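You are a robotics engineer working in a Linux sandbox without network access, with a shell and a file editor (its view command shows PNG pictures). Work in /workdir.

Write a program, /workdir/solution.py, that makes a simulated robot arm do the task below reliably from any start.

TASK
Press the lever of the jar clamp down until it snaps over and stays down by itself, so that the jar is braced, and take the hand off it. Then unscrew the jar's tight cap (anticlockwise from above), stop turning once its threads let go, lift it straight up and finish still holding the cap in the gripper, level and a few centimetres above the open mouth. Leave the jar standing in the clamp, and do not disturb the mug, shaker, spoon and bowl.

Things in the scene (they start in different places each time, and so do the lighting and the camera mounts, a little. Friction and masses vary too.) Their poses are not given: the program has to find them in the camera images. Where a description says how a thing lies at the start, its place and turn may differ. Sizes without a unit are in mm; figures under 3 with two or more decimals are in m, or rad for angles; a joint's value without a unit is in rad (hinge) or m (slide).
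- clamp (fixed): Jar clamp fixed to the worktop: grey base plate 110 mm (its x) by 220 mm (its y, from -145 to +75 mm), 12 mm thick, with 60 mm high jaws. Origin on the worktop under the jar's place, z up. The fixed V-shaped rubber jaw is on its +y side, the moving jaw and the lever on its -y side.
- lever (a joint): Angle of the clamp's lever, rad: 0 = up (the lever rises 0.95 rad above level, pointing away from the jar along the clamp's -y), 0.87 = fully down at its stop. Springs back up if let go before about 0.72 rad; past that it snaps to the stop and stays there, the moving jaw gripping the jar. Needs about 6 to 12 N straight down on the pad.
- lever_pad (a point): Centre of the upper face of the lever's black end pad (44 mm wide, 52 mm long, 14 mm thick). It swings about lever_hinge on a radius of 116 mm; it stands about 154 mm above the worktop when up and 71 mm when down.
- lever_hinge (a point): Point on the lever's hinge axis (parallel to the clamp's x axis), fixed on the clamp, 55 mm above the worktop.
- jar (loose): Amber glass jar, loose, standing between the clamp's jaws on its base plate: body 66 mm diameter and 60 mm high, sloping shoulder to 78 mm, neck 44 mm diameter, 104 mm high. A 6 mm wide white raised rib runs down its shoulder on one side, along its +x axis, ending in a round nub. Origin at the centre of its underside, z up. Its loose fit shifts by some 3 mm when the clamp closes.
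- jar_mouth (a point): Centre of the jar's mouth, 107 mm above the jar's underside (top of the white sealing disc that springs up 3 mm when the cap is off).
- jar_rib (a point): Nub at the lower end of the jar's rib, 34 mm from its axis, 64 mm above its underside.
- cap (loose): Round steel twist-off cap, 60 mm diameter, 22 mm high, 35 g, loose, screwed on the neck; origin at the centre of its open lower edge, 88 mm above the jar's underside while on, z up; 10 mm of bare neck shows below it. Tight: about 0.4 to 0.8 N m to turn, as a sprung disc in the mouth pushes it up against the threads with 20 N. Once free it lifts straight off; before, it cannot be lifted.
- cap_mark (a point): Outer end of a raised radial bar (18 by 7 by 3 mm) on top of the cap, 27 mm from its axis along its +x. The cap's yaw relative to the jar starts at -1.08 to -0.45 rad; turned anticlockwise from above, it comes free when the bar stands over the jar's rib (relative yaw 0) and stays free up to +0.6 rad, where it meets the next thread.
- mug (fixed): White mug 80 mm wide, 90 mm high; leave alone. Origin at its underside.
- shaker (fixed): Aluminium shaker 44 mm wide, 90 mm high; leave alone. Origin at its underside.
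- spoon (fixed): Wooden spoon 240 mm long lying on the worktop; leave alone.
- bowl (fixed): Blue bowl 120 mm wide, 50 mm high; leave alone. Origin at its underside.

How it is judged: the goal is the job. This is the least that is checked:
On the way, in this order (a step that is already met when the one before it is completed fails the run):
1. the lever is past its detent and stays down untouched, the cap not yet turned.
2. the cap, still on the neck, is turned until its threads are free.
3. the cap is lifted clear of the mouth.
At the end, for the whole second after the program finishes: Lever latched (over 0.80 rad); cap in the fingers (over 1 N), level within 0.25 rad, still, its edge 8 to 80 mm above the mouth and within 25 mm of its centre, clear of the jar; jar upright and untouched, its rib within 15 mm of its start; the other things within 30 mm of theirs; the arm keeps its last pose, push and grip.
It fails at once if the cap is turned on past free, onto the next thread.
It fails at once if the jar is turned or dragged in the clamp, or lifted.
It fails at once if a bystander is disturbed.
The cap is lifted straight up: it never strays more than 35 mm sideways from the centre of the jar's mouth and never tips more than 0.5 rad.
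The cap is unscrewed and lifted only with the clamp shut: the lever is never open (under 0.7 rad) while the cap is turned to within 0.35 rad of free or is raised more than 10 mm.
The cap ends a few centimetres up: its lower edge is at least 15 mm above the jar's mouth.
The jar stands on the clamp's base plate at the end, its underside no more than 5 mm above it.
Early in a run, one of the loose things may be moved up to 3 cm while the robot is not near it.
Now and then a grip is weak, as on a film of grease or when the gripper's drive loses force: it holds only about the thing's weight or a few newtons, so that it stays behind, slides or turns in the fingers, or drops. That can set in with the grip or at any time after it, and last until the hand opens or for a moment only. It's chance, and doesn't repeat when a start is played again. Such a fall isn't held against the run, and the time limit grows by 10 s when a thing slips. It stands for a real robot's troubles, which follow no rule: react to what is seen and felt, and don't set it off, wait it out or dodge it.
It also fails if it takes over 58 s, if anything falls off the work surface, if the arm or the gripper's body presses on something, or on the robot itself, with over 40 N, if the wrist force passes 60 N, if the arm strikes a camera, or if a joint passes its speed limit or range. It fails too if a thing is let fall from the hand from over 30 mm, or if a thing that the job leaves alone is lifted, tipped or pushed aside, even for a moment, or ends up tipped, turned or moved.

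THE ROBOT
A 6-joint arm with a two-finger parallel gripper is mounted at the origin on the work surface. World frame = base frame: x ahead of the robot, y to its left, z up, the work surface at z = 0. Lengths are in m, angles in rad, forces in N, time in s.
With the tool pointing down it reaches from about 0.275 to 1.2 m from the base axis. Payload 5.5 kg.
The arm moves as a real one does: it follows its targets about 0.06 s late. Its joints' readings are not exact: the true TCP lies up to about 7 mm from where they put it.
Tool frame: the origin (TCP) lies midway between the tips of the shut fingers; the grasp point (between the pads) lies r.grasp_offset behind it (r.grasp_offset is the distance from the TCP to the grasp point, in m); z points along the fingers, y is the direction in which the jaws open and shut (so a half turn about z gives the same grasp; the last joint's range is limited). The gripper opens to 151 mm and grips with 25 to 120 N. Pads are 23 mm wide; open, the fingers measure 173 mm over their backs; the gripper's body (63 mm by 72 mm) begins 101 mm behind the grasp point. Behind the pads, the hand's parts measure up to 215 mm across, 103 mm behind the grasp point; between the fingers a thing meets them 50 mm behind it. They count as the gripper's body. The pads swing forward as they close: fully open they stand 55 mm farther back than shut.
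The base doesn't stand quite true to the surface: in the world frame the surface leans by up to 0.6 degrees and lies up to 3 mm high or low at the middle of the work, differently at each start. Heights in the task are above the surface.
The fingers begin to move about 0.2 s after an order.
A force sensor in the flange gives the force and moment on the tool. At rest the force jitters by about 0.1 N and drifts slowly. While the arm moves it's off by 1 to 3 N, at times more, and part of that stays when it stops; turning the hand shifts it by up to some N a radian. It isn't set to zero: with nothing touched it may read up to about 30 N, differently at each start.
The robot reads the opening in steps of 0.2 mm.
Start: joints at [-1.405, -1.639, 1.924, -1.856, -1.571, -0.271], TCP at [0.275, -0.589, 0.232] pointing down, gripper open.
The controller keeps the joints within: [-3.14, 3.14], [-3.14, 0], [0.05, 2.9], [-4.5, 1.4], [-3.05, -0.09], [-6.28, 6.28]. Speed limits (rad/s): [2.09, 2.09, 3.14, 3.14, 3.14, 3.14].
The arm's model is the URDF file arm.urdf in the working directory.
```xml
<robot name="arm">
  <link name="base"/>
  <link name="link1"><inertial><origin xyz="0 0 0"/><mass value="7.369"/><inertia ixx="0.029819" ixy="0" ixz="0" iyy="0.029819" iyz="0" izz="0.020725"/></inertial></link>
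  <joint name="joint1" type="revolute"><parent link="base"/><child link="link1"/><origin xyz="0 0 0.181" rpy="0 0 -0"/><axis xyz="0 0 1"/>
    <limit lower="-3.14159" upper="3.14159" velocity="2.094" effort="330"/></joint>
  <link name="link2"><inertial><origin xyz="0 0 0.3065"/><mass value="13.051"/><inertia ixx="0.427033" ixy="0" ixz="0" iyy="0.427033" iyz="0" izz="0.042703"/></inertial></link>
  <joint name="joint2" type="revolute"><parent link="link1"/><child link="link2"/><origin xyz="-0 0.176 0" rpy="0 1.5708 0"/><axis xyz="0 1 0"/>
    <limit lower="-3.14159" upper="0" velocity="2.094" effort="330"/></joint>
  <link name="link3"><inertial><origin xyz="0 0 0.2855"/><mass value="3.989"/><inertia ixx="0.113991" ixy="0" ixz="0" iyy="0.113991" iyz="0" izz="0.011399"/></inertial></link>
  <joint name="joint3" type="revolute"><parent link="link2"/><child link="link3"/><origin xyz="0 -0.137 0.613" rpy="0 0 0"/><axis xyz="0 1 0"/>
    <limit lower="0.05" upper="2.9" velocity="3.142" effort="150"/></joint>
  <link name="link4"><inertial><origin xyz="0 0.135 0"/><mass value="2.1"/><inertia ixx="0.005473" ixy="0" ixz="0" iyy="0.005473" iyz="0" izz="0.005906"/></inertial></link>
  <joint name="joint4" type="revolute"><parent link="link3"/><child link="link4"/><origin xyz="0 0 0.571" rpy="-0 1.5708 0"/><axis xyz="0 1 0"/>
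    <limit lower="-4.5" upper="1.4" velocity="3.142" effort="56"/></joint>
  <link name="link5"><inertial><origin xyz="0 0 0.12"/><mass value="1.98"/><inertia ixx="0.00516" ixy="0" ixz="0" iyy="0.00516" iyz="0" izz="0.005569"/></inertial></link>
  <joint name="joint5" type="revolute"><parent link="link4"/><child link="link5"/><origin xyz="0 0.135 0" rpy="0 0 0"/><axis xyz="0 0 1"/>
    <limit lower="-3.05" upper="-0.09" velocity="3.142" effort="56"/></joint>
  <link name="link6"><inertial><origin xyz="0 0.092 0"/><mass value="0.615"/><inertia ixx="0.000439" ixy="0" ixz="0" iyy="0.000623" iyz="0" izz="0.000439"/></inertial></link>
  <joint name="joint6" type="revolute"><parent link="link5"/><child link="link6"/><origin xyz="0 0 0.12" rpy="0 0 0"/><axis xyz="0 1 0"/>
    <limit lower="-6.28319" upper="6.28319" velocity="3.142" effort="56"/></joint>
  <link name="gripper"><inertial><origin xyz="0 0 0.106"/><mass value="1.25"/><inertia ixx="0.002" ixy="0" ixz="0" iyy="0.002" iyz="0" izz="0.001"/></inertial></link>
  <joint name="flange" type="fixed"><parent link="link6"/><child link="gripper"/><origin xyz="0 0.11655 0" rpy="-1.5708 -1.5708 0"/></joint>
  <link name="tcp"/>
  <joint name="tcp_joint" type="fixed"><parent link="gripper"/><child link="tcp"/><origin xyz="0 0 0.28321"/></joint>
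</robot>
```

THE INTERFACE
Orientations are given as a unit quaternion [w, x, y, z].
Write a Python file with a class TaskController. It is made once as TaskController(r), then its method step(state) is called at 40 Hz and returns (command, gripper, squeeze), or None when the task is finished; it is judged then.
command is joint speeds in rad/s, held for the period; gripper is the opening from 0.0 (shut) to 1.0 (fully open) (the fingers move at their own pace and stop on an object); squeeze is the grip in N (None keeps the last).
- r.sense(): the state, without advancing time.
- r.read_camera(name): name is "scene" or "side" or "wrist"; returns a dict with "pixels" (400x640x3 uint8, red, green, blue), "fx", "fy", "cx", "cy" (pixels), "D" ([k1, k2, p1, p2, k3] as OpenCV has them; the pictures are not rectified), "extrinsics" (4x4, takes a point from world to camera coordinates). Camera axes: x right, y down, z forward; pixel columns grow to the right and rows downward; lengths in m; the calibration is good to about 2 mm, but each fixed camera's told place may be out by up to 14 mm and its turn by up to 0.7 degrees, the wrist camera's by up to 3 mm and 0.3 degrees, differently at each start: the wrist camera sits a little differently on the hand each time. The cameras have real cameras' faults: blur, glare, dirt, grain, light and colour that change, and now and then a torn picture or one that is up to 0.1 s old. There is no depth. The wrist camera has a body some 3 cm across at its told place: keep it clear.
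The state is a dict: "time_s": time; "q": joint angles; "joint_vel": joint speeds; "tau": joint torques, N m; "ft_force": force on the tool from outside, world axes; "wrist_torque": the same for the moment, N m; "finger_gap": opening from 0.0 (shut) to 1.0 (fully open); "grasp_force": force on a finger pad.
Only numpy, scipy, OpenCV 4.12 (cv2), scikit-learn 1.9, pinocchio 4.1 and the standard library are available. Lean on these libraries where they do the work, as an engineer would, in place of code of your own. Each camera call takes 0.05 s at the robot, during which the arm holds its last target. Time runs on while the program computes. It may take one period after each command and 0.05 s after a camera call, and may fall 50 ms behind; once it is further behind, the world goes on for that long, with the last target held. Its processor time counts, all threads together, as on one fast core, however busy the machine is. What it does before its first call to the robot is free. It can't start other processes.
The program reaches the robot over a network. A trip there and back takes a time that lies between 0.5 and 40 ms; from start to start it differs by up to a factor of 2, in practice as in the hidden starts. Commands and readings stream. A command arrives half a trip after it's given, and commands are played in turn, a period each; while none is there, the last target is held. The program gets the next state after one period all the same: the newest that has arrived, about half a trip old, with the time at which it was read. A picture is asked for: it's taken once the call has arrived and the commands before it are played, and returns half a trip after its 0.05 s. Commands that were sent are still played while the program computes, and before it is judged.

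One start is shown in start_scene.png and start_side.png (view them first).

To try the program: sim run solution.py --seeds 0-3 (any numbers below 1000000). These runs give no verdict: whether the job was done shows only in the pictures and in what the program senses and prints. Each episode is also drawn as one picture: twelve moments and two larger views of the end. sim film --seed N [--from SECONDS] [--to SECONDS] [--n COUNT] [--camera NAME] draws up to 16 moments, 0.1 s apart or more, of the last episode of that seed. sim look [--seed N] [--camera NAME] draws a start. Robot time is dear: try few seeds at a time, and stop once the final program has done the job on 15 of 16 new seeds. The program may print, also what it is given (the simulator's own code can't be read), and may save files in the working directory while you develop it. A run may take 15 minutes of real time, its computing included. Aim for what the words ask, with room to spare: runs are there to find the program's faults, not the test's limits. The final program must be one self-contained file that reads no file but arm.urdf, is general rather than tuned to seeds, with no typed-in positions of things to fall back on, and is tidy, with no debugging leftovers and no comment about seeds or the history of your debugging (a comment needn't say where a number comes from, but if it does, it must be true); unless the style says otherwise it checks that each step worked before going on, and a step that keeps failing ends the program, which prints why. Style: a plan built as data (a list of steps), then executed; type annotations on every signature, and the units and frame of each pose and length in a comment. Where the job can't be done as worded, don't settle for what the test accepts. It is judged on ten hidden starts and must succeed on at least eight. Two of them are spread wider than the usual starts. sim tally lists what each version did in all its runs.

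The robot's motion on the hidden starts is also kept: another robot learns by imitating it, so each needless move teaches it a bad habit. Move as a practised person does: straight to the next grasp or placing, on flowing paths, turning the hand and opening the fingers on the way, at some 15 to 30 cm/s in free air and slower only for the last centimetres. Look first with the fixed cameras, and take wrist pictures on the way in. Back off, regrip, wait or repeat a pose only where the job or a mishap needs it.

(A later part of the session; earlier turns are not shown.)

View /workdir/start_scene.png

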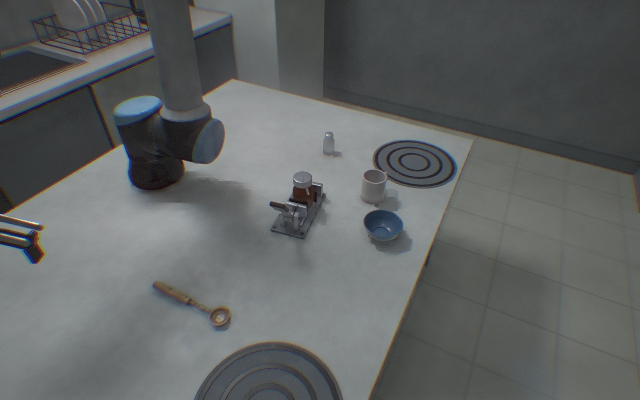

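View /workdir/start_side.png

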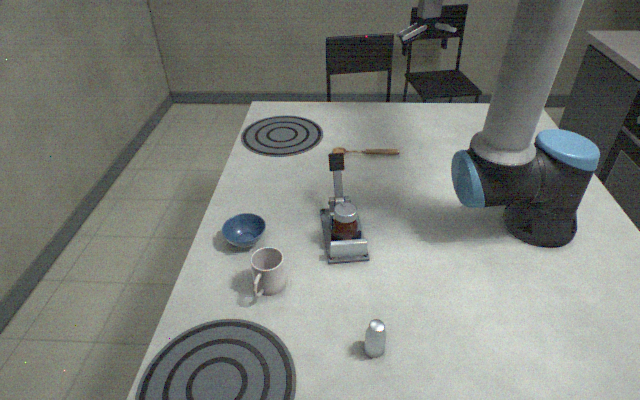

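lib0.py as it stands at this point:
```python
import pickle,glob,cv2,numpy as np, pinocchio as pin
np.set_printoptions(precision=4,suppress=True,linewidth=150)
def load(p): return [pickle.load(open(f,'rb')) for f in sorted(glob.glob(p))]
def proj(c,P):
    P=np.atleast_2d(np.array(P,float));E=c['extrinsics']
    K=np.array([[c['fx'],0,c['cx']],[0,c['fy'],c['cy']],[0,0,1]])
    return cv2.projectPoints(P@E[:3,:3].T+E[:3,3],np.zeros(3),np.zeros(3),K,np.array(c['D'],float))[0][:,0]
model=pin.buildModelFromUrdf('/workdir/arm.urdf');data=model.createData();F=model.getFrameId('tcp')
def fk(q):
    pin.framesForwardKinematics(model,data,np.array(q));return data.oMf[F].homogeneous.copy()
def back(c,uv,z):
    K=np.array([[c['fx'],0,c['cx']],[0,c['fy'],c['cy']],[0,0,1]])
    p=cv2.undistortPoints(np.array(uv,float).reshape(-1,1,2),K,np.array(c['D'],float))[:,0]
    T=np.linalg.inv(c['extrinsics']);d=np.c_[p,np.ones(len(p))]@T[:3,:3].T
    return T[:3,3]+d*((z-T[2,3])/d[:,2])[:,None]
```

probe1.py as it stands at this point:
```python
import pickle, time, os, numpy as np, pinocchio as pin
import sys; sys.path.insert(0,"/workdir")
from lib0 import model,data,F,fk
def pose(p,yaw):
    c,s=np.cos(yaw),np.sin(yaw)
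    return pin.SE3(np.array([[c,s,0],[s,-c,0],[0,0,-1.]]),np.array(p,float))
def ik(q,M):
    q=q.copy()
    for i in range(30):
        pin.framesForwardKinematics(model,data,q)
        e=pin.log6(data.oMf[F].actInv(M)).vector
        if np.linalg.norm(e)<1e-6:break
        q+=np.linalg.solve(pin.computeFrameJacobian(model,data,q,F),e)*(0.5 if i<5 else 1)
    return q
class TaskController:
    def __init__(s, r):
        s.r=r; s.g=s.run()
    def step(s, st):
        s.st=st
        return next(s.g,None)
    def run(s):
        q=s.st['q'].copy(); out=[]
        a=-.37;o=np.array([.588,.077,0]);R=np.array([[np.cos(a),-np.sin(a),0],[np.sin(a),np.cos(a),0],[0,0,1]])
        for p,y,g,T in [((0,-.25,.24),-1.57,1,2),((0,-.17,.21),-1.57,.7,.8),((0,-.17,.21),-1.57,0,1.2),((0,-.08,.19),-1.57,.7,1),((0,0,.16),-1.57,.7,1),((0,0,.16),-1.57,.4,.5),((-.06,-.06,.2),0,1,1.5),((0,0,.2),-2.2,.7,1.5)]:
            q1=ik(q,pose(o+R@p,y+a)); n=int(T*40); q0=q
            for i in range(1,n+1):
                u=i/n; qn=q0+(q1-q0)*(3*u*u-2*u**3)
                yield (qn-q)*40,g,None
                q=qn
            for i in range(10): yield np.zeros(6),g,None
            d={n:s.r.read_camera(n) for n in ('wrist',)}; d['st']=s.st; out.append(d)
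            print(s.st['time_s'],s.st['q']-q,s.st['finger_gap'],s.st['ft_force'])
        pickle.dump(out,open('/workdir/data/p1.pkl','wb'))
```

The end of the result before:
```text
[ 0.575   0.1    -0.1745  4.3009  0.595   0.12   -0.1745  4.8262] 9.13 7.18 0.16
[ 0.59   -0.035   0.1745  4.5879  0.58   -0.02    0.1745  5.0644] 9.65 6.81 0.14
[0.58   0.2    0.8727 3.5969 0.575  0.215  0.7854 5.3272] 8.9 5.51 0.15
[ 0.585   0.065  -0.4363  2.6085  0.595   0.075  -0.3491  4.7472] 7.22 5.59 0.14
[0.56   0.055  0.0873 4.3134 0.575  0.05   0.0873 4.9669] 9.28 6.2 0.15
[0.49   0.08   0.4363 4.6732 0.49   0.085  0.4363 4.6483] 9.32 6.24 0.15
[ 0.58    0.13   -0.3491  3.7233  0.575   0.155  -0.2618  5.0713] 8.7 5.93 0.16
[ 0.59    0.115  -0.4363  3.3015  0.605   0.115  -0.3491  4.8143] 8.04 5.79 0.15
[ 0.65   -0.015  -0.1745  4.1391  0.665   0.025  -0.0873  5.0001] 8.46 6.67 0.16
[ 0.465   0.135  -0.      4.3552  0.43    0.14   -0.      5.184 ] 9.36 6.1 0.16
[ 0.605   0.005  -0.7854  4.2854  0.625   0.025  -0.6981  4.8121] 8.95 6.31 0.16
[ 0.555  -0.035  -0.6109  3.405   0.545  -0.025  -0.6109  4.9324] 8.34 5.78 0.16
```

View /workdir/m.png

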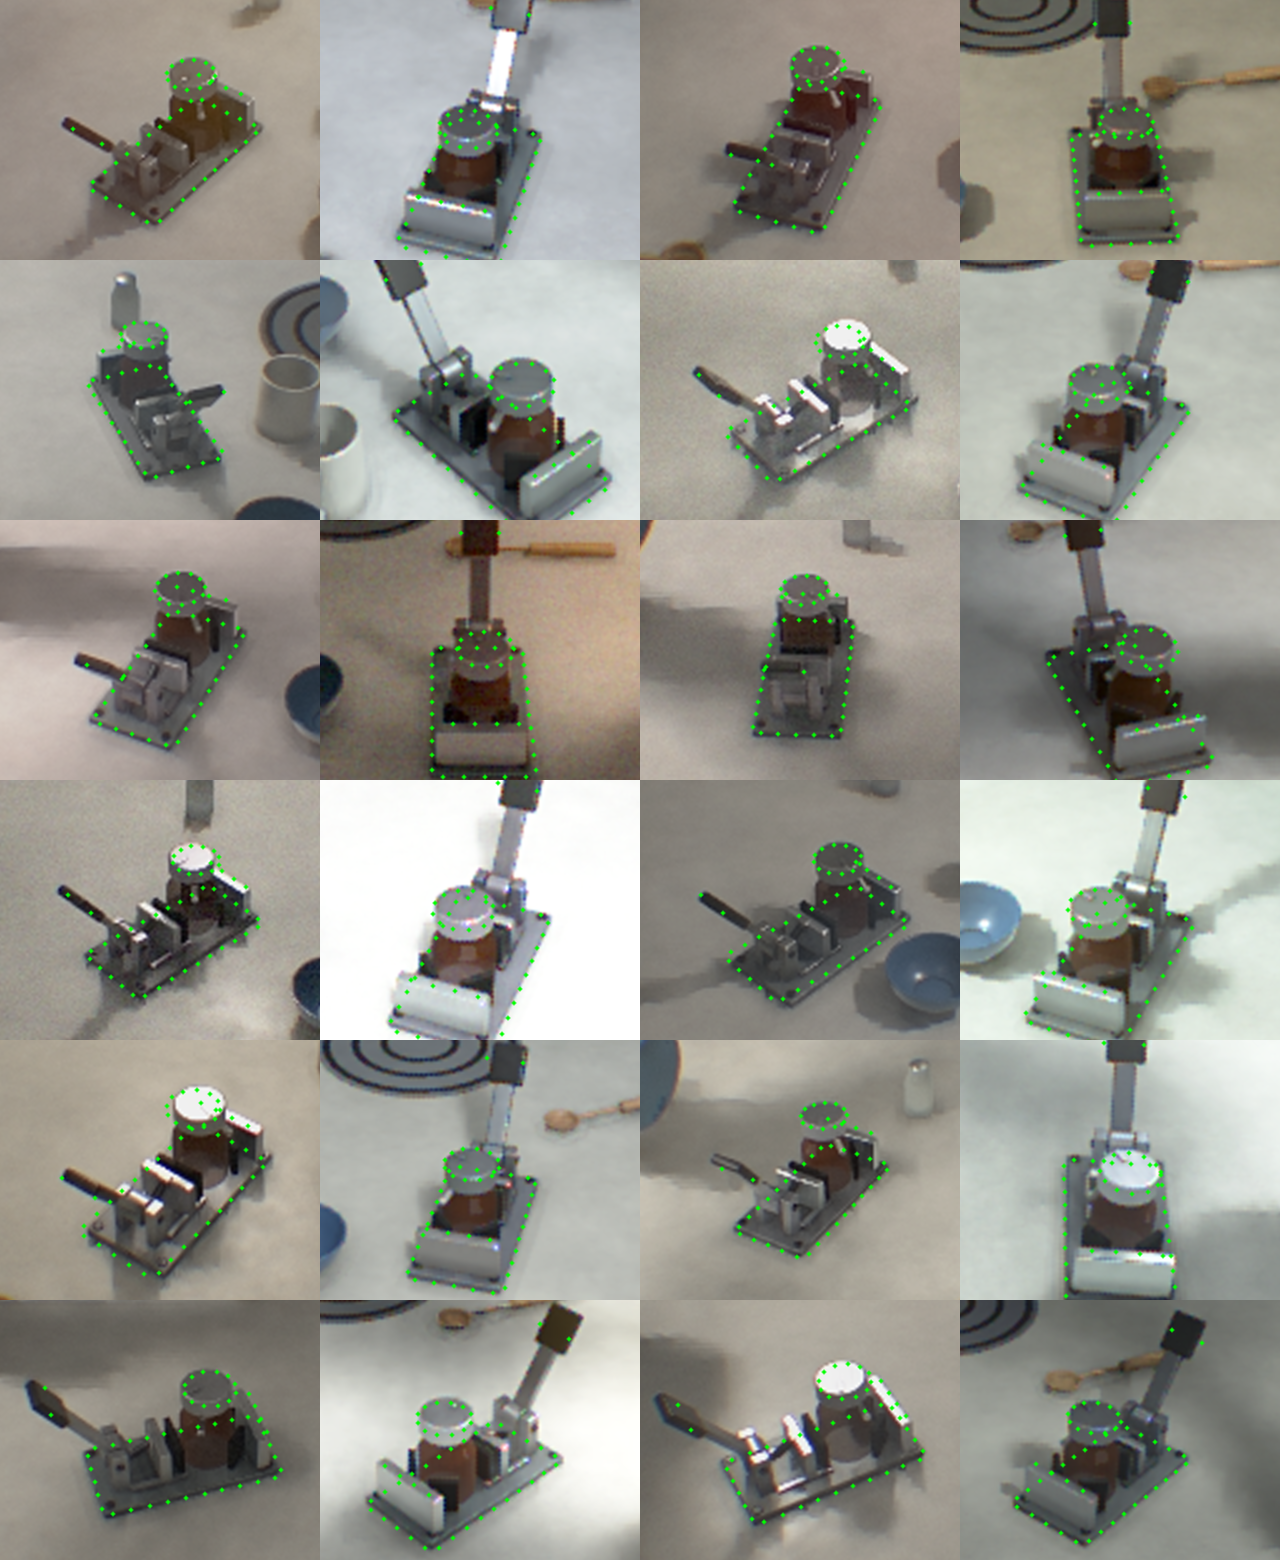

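```bash
cd /workdir; cat > solution.py <<'E'
"""Shut a jar clamp by its lever, unscrew the jar's cap and hold it above the mouth.

The fixed cameras find the clamp, the wrist camera refines its pose on the way in and reads
the cap's bar and the jar's rib, and the force sensor tells when the lever snaps over and
when the threads let go.

Units are m, rad, s and N. Frames:
  world  the robot's base frame, z up;
  clamp  origin on the worktop under the jar, z up, the lever on its -y side;
  tool   origin at the TCP, z along the fingers, the jaws move along y, the camera is at +x.
The hand always points down, so a pose (of the hand or the clamp) is [x, y, z, yaw], where
yaw is the heading of its x axis.
"""
from __future__ import annotations

from collections.abc import Callable, Generator, Iterator
from dataclasses import dataclass
from pathlib import Path
from typing import Any

import cv2
import numpy as np
import pinocchio as pin
from scipy.interpolate import BPoly, CubicSpline
from scipy.optimize import least_squares

Array = np.ndarray
Command = tuple[Array, float, float]  # joint speeds (rad/s), opening (0 to 1), squeeze (N)
Motion = Generator[Command, None, Any]

PERIOD = 0.025  # s

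# The things (m, clamp frame; lever angles in rad).
HINGE = np.array([0.0, -0.115, 0.055])
LEVER_RISE, LEVER_STOP = 0.95, 0.87
PAD_CENTRE = np.array([0.0, 0.1157, 0.008])  # m, lever frame: y along the bar, z out of its top
PLATE_TOP = 0.012
JAR_SLACK = 0.003  # along -y, while the clamp is open
JAW_TRAVEL = 0.009
CAP_RADIUS, CAP_HEIGHT = 0.030, 0.022
CAP_EDGE = PLATE_TOP + 0.088  # height of the lower edge while screwed on
MOUTH = PLATE_TOP + 0.107

# The hand (m, tool frame).
STROKE = 0.151
TIP_HALF_THICKNESS = 0.009  # from the TCP to the back of a shut finger
TIP_SETBACK = 0.006  # of the finger tips behind the TCP while they hold the cap
CLEAR_ROWS = 205  # px: the fingers hide parts of the wrist picture below this row


def rot_z(angle: float) -> Array:
    c, s = np.cos(angle), np.sin(angle)
    return np.array([[c, -s, 0.0], [s, c, 0.0], [0.0, 0.0, 1.0]])


def wrap(angle: float | Array) -> float | Array:
    return (angle + np.pi) % (2 * np.pi) - np.pi


def to_world(frame: Array, points: Array) -> Array:
    """Points (m) given in the frame whose world pose is `frame`, in world coordinates."""
    return np.asarray(points) @ rot_z(frame[3]).T + frame[:3]


def lever_axes(angle: float) -> Array:
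    """Rows: the lever frame's axes in the clamp frame, at this lever angle."""
    c, s = np.cos(LEVER_RISE - angle), np.sin(LEVER_RISE - angle)
    return np.array([[1.0, 0.0, 0.0], [0.0, -c, s], [0.0, s, c]])


def on_lever(angle: float, points: Array) -> Array:
    """Points (m, lever frame) in the clamp frame."""
    return HINGE + np.asarray(points) @ lever_axes(angle)


def ring(radius: float, height: float, angles: Array) -> Array:
    """Points (m) on a level circle about the z axis."""
    return np.stack(np.broadcast_arrays(radius * np.cos(angles), radius * np.sin(angles), height), -1)


def spaced(start: Array, end: Array, count: int) -> Array:
    """Evenly spaced points on a segment, its ends left out."""
    return np.linspace(start, end, 2 * count + 1)[1::2]


# ---------------------------------------------------------------- pictures

@dataclass
class Picture:
    rgb: Array
    matrix: Array  # px
    distortion: Array
    extrinsics: Array  # world to camera, m

    @staticmethod
    def of(shot: dict[str, Any]) -> Picture:
        matrix = np.array([[shot["fx"], 0, shot["cx"]], [0, shot["fy"], shot["cy"]], [0, 0, 1.0]])
        return Picture(shot["pixels"], matrix, np.array(shot["D"], float), np.array(shot["extrinsics"]))

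    def eye(self, frame: Array) -> Array:
        """The camera's place (m) in the frame whose world pose is `frame`."""
        world = -self.extrinsics[:3, :3].T @ self.extrinsics[:3, 3]
        return (world - frame[:3]) @ rot_z(frame[3])

    def shrunk(self, factor: int) -> Picture:
        matrix = self.matrix.copy()
        matrix[:2, 2] -= (factor - 1) / 2
        matrix[:2] /= factor
        rgb = cv2.resize(self.rgb, None, fx=1 / factor, fy=1 / factor, interpolation=cv2.INTER_AREA)
        return Picture(rgb, matrix, self.distortion, self.extrinsics)

    def log_colour(self, blur: float) -> Array:
        return np.log(cv2.GaussianBlur(self.rgb.astype(np.float32), (0, 0), blur) + 8)

    def project(self, points: Array) -> Array:
        """Pixels (column, row) of points (m, world frame)."""
        local = points.reshape(-1, 3) @ self.extrinsics[:3, :3].T + self.extrinsics[:3, 3]
        pixels = cv2.projectPoints(local, np.zeros(3), np.zeros(3), self.matrix, self.distortion)[0]
        return pixels.reshape(*points.shape[:-1], 2)

    def plan_view(self, image: Array, corner: Array, cell: float, size: tuple[int, int]) -> Array:
        """`image` laid on a level grid whose first cell is at `corner` (m, world frame)."""
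        grid = np.array([[cell, 0, corner[0]], [0, cell, corner[1]], [0, 0, corner[2]], [0, 0, 1]])
        maps = cv2.initUndistortRectifyMap(self.matrix, self.distortion, np.eye(3),
                                           np.linalg.inv(self.extrinsics[:3] @ grid), size, cv2.CV_32FC1)
        return cv2.remap(image, *maps, cv2.INTER_LINEAR, borderMode=cv2.BORDER_REPLICATE)


def sample(image: Array, pixels: Array) -> Array:
    """The image's values at a two-dimensional array of pixels."""
    return cv2.remap(image, pixels.astype(np.float32), None, cv2.INTER_LINEAR, borderMode=cv2.BORDER_REPLICATE)


def grey(colour: Array) -> Array:
    return colour @ np.full(3, 1 / 3, np.float32)


# ---------------------------------------------------------------- coarse search for the clamp

@dataclass(frozen=True)
class Cue:
    """What the open clamp looks like at one point (m, clamp frame)."""
    kind: str  # "rim": darker inside; "edge": of either sign; "dark"; "amber"
    point: tuple[float, float, float]
    normal: float  # heading of a rim's or an edge's outward normal
    weight: float


def clamp_cues() -> list[Cue]:
    z, around = 0.008, np.arange(12) * np.pi / 6
    along = np.linspace(-0.13, 0.06, 5)
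    groups = [
        ("rim", spaced((0.055, -0.145, z), (0.055, 0.075, z), 10), 0.0, 1.0),
        ("rim", spaced((-0.055, -0.145, z), (-0.055, 0.075, z), 10), np.pi, 1.0),
        ("rim", spaced((-0.055, -0.145, z), (0.055, -0.145, z), 5), -np.pi / 2, 0.5),
        ("rim", spaced((-0.055, 0.075, z), (0.055, 0.075, z), 5), np.pi / 2, 0.5),
        ("rim", on_lever(0.0, [(0.022, 0.116, 0), (-0.022, 0.116, 0)]), np.array([0, np.pi]), 0.6),
        ("edge", ring(CAP_RADIUS, CAP_EDGE + CAP_HEIGHT, around) - (0, JAR_SLACK, 0), around, 1.0),
        ("edge", spaced((-0.046, 0.058, 0.068), (0.046, 0.058, 0.068), 4), np.pi / 2, 0.3),
        ("dark", on_lever(0.0, [(x, 0.116, 0) for x in (-0.013, 0, 0.013)]), 0.0, 0.8),
        ("dark", on_lever(0.0, [(x, 0.116, 0) for x in (-0.042, 0.042)]), 0.0, -0.6),
        ("dark", [(x, y, z) for x in (-0.04, 0, 0.04) for y in along], 0.0, 0.8),
        ("dark", [(x, y, z) for x in (-0.08, 0.08) for y in along], 0.0, -0.8),
        ("amber", ring(0.012, 0.068, around[::3]), 0.0, 1.0),
    ]
    return [Cue(kind, tuple(map(float, point)), float(normal), weight / len(points))
            for kind, points, normals, weight in groups
            for point, normal in zip(points, np.broadcast_to(normals, len(points)))]


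CUES = clamp_cues()


def match_cues(picture: Picture, low: Array, high: Array, cell: float, yaws: Array) -> Array:
    """Scores [yaw, y, x] of clamp poses on a grid from `low` to `high` (x, y in m, world frame)."""
    colour = picture.log_colour(0.8)
    backdrop = cv2.resize(cv2.medianBlur(picture.shrunk(4).rgb, 31), picture.rgb.shape[1::-1])
    relative = colour - np.log(backdrop.astype(np.float32) + 8)
    images = {"dark": np.clip(-grey(relative) / 0.5, 0, 1),
              "amber": np.clip((relative[..., 0] - relative[..., 2]) / 0.3, 0, 1),
              "rim": grey(colour), "edge": grey(colour)}
    margin = int(0.2 / cell) + 1
    columns, rows = np.rint((high - low) / cell).astype(int) + 1
    planes: dict[tuple[str, float], Array] = {}
    layers: dict[tuple[str, float, int], Array] = {}

    def layer(kind: str, height: float, heading: float) -> Array:
        if (kind, height) not in planes:
            planes[kind, height] = picture.plan_view(images[kind], np.append(low - margin * cell, height),
                                                     cell, (columns + 2 * margin, rows + 2 * margin))
        plane = planes[kind, height]
        if kind in ("dark", "amber"):
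            return plane
        key = kind, height, round(heading * 8 / np.pi) % (16 if kind == "rim" else 8)
        if key not in layers:
            dx, dy = cv2.Sobel(plane, -1, 1, 0, scale=1 / 8), cv2.Sobel(plane, -1, 0, 1, scale=1 / 8)
            c, s = float(np.cos(key[2] * np.pi / 8)), float(np.sin(key[2] * np.pi / 8))
            across = dx * c + dy * s
            across = np.maximum(across, -0.3 * across if kind == "rim" else -across)
            strength = np.maximum(across - np.abs(dy * c - dx * s), 0)
            layers[key] = strength / (strength + 0.04)
        return layers[key]

    scores = np.zeros((len(yaws), rows, columns), np.float32)
    points = np.array([cue.point for cue in CUES])
    for score, yaw in zip(scores, yaws):
        offsets = margin + np.rint(points @ rot_z(yaw).T / cell).astype(int)
        for cue, (u, v, _) in zip(CUES, offsets):
            window = layer(cue.kind, cue.point[2], cue.normal + yaw)[v:v + rows, u:u + columns]
            cv2.scaleAdd(window, cue.weight, score, score)
    return scores


def search_worktop(pictures: list[Picture]) -> tuple[Array, float]:
    """The clamp's world pose on which the fixed cameras agree, and its mean score."""
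    low, high, cell = np.array([0.28, -0.45]), np.array([0.95, 0.45]), 0.005  # m, world frame
    slack = 4  # cells by which a camera's calibration may shift its view
    yaws = np.arange(-np.pi, np.pi, np.pi / 36)
    scores = [match_cues(picture, low, high, cell, yaws) for picture in pictures]
    kernel = np.ones((2 * slack + 1,) * 2, np.uint8)
    total = sum(np.array([cv2.dilate(plane, kernel) for plane in score]) for score in scores)
    k, v, u = np.unravel_index(total.argmax(), total.shape)
    v0, u0 = max(v - slack, 0), max(u - slack, 0)
    windows = [score[k, v0:v + slack + 1, u0:u + slack + 1] for score in scores]
    row, column = np.mean([np.unravel_index(w.argmax(), w.shape) for w in windows], axis=0)
    x, y = low + cell * np.array([u0 + column, v0 + row])
    return np.array([x, y, 0.0, yaws[k]]), float(total.max()) / len(pictures)


def search_near(picture: Picture, guess: Array) -> Array:
    """The open clamp's world pose in a wrist picture, within 48 mm of `guess`."""
    cell, yaws = 0.004, guess[3] + np.linspace(-0.18, 0.18, 13)
    low = guess[:2] - 0.048
    scores = match_cues(picture.shrunk(3), low, guess[:2] + 0.048, cell, yaws)
    k, v, u = np.unravel_index(scores.argmax(), scores.shape)
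    return np.array([low[0] + u * cell, low[1] + v * cell, 0.0, yaws[k]])


# ---------------------------------------------------------------- fitting outlines

@dataclass
class Outline:
    """Points on visible edges (m) and the edges' directions there, in one thing's frame."""
    points: Array
    tangents: Array

    def __add__(self, other: Outline) -> Outline:
        return Outline(np.vstack([self.points, other.points]), np.vstack([self.tangents, other.tangents]))

    def where(self, keep: Array) -> Outline:
        return Outline(self.points[keep], self.tangents[keep])


@dataclass
class Box:
    """Corners `low` and `high` (m) in a frame with this `origin` and `axes` in the clamp frame."""
    low: tuple[float, float, float]
    high: tuple[float, float, float]
    origin: Array | float = 0.0
    axes: Array | None = None

    def local(self, points: Array) -> Array:
        return points - self.origin if self.axes is None else (points - self.origin) @ self.axes.T

    def outline(self, eye: Array) -> Outline:
        """The edges that lie along the top face or form the silhouette of the bottom one."""
        bounds, seen_from = np.array([self.low, self.high]), self.local(eye)
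        facing = np.array([seen_from < bounds[0], seen_from > bounds[1]])
        points, tangents = [], []
        for axis in (0, 1):
            count = max(2, round((bounds[1, axis] - bounds[0, axis]) / 0.005))
            for side in (0, 1):
                for level in (0, 1) if facing[side, 1 - axis] else (1,):
                    ends = bounds.copy()
                    ends[:, 1 - axis], ends[:, 2] = bounds[side, 1 - axis], bounds[level, 2]
                    points.append(spaced(ends[0], ends[1], count))
                    tangents.append(np.tile(np.eye(3)[axis], (count, 1)))
        axes = np.eye(3) if self.axes is None else self.axes
        return Outline(np.vstack(points) @ axes + self.origin, np.vstack(tangents) @ axes)

    def hides(self, points: Array, eye: Array) -> Array:
        start = self.local(points)
        ray = self.local(eye) - start + 1e-12
        a, b = (np.add(self.low, 3e-4) - start) / ray, (np.subtract(self.high, 3e-4) - start) / ray
        return np.maximum(np.minimum(a, b).max(1), 0) < np.maximum(a, b).min(1)


def jar_hides(points: Array, eye: Array, centre_y: float) -> Array:
    """Which points (m, clamp frame) lie behind the jar's body or its cap."""
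    start, ray = points - (0, centre_y, 0), eye - points
    nearest = -(start[:, :2] * ray[:, :2]).sum(1) / (ray[:, :2] ** 2).sum(1)
    hidden = np.zeros(len(points), bool)
    for radius, bottom, top in ((0.0325, PLATE_TOP, 0.072), (CAP_RADIUS, CAP_EDGE, CAP_EDGE + CAP_HEIGHT)):
        enter, leave = np.maximum((bottom - start[:, 2]) / ray[:, 2], 0), (top - start[:, 2]) / ray[:, 2]
        closest = start[:, :2] + np.clip(nearest, enter, leave)[:, None] * ray[:, :2]
        hidden |= (leave > enter) & (np.linalg.norm(closest, axis=1) < radius)
    return hidden


def cap_outline(eye: Array, centre: Array) -> Outline:
    """The cap's top rim and the near part of its lower edge, whose centre is `centre` (m)."""
    angles = np.arange(60) * np.pi / 30
    near = angles[ring(1.0, 0.0, angles) @ (eye - centre) > 1.5 * CAP_RADIUS]
    points = np.vstack([ring(CAP_RADIUS, CAP_HEIGHT - 0.0005, angles), ring(CAP_RADIUS, 0.0, near)])
    return Outline(points + centre, ring(1.0, 0.0, np.append(angles, near) + np.pi / 2))


def clamp_outlines(eye: Array, lever: float) -> tuple[Outline, Outline]:
    """Visible edges (clamp frame) of the clamp's fixed parts, and of its moving ones."""
    shut = lever / LEVER_STOP
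    jaw, axes = np.array([0.0, JAW_TRAVEL * shut, 0.0]), lever_axes(lever)
    fixed = [Box((-0.055, -0.145, 0.0), (0.055, 0.075, PLATE_TOP)),
             Box((-0.046, 0.044, PLATE_TOP), (0.046, 0.058, 0.068)),
             Box((0.0155, -0.125, PLATE_TOP), (0.0285, -0.105, 0.068)),
             Box((-0.0285, -0.125, PLATE_TOP), (-0.0155, -0.105, 0.068))]
    moving = [Box((-0.034, -0.069, 0.016), (0.034, -0.057, 0.061), jaw),
              Box((-0.030, -0.047, 0.020), (0.030, -0.039, 0.060), jaw),
              Box((-0.011, 0.012, -0.004), (0.011, 0.090, 0.004), HINGE, axes),
              Box((-0.022, 0.090, -0.006), (0.022, 0.142, 0.008), HINGE, axes)]

    def visible(boxes: list[Box]) -> Outline:
        outline = sum((box.outline(eye) for box in boxes[1:]), boxes[0].outline(eye))
        hidden = jar_hides(outline.points, eye, JAR_SLACK * (shut - 1))
        for box in fixed + moving:
            hidden |= box.hides(outline.points, eye)
        return outline.where(~hidden)

    return visible(fixed), visible(moving)


class EdgeFitter:
    """Lays outlines on the edges of one wrist picture."""

    STEP = 0.5  # px between samples across an edge

    def __init__(self, picture: Picture, rows: int = CLEAR_ROWS) -> None:
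        self.picture, self.rows = picture, rows
        colour = picture.log_colour(0.8)
        self.dx, self.dy = cv2.Sobel(colour, -1, 1, 0, scale=1 / 8), cv2.Sobel(colour, -1, 0, 1, scale=1 / 8)

    def in_view(self, outline: Outline, pose: Array) -> Outline:
        u, v = self.picture.project(to_world(pose, outline.points)).T
        return outline.where((u > 4) & (u < self.picture.rgb.shape[1] - 5) & (v > 4) & (v < self.rows))

    def edges(self, outline: Outline, pose: Array, reach: float) -> tuple[Array, Array, Array]:
        """Per point: the best edge within `reach` px, its normal, and its strength (0 to 1)."""
        pixels = self.picture.project(to_world(pose, outline.points))
        along = self.picture.project(to_world(pose, outline.points + 1e-3 * outline.tangents)) - pixels
        along /= np.linalg.norm(along, axis=1, keepdims=True)
        normals = along[:, ::-1] * (1, -1)
        offsets = np.arange(-reach, reach + 1e-6, self.STEP)
        probes = pixels[:, None] + offsets[:, None] * normals[:, None]
        dx, dy = sample(self.dx, probes), sample(self.dy, probes)
        nx, ny = normals[:, 0, None, None], normals[:, 1, None, None]
        contrast = np.maximum(np.abs(dx * nx + dy * ny).mean(2) - np.abs(dy * nx - dx * ny).mean(2), 0)
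        best = (contrast * np.exp(-0.5 * (offsets / reach) ** 2)).argmax(1)
        index = np.arange(len(best))
        peak = contrast[index, best]
        return probes[index, best], normals, peak / (peak + 0.02)

    def support(self, outline: Outline, pose: Array) -> float:
        """How well (0 to 1) the picture bears out the outline at this world pose."""
        outline = self.in_view(outline, pose)
        return float(self.edges(outline, pose, 1.5)[2].mean()) if len(outline.points) > 10 else 0.0

    def fit(self, outline: Outline, guess: Array, spread: Array, reaches: tuple[float, ...]) -> Array:
        """The outline's world pose, given a guess and the standard deviations `spread` of that."""
        outline, pose = self.in_view(outline, guess), guess.copy()
        if len(outline.points) < 20:
            return pose
        for reach in reaches:
            found, normals, strength = self.edges(outline, pose, reach)
            misses = [((self.picture.project(to_world(pose + nudge, outline.points)) - found) * normals).sum(1)
                      for nudge in np.vstack([np.zeros(4), 1e-4 * np.eye(4)])]
            slopes = (np.array(misses[1:]) - misses[0]).T / 1e-4

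            def residuals(change: Array) -> Array:
                edge_terms = strength * (misses[0] + slopes @ change)
                return np.append(edge_terms, (pose + change - guess) / spread)

            jacobian = np.vstack([strength[:, None] * slopes, np.diag(1 / spread)])
            pose = pose + least_squares(residuals, np.zeros(4), lambda _: jacobian, loss="cauchy",
                                        f_scale=reach / 3, x_scale="jac", max_nfev=8).x
        return pose


def fit_clamp(fitter: EdgeFitter, guess: Array, lever: float) -> tuple[Array, float]:
    """The clamp's world pose and the support for it, the lever being at this angle."""
    eye = fitter.picture.eye(guess)
    fixed, moving = clamp_outlines(eye, lever)
    cap = cap_outline(eye, np.array([0.0, JAR_SLACK * (lever / LEVER_STOP - 1), CAP_EDGE]))
    outline = fixed + moving + cap
    pose = fitter.fit(outline, guess, np.array([0.01, 0.01, 0.003, 0.05]), (7, 5, 3, 2, 2))
    return pose, fitter.support(outline, pose)
E
cat > t2.py <<'E'
from lib0 import *
from solution import *
import time
cv2.setNumThreads(1)
def draw(p,outs,pose,sc=3,size=(800,600),ctr=(0,-.07,.06)):
    im=cv2.resize(p.rgb[...,::-1],None,fx=sc,fy=sc,interpolation=cv2.INTER_CUBIC)
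    for o in outs:
        for uv in p.project(to_world(pose,o.points)): cv2.circle(im,tuple(((uv+.5)*sc*4-2).astype(int).tolist()),5,(0,200,0),-1,cv2.LINE_AA,2)
    u,v=p.project(to_world(pose,np.array(ctr)))*sc
    return cv2.getRectSubPix(im,size,(int(u),int(v)))
if __name__=='__main__':
  ims=[]
  for i,d in enumerate(load('data/p1.pkl')[0]):
    if i not in(3,4,6,7):continue
    p=Picture.of(d['wrist']);t=time.process_time()
    g=search_near(p,np.array([.59,.07,0,-.42]));t1=time.process_time()
    pose,s=fit_clamp(EdgeFitter(p,260),g,0);print(g,pose,s,t1-t,time.process_time()-t1)
    eye=p.eye(pose)
    ims.append(draw(p,[*clamp_outlines(eye,0),cap_outline(eye,np.array([0,-.003,CAP_EDGE]))],pose,size=(1000,800)))
  cv2.imwrite('m.png',np.vstack([np.hstack(ims[:2]),np.hstack(ims[2:])]))
E
OMP_NUM_THREADS=1 python t2.py
```

View /workdir/m.png

```text
[ 0.61   0.042  0.    -0.48 ] [ 0.6036  0.0505 -0.01   -0.4075] 0.6484946429330231 0.011924613000000028 0.028730603999999937
[ 0.594  0.03   0.    -0.33 ] [ 0.5922  0.0285  0.0124 -0.3837] 0.4322113708149926 0.010661021999999964 0.021857005000000096
[ 0.598  0.046  0.    -0.39 ] [ 0.5996  0.0534  0.006  -0.3802] 0.7674440429824421 0.007041348000000003 0.023260247000000067
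[ 0.598  0.05   0.    -0.42 ] [ 0.6026  0.0492 -0.0156 -0.3802] 0.5842105091851706 0.0070902179999999815 0.017715480000000006
```

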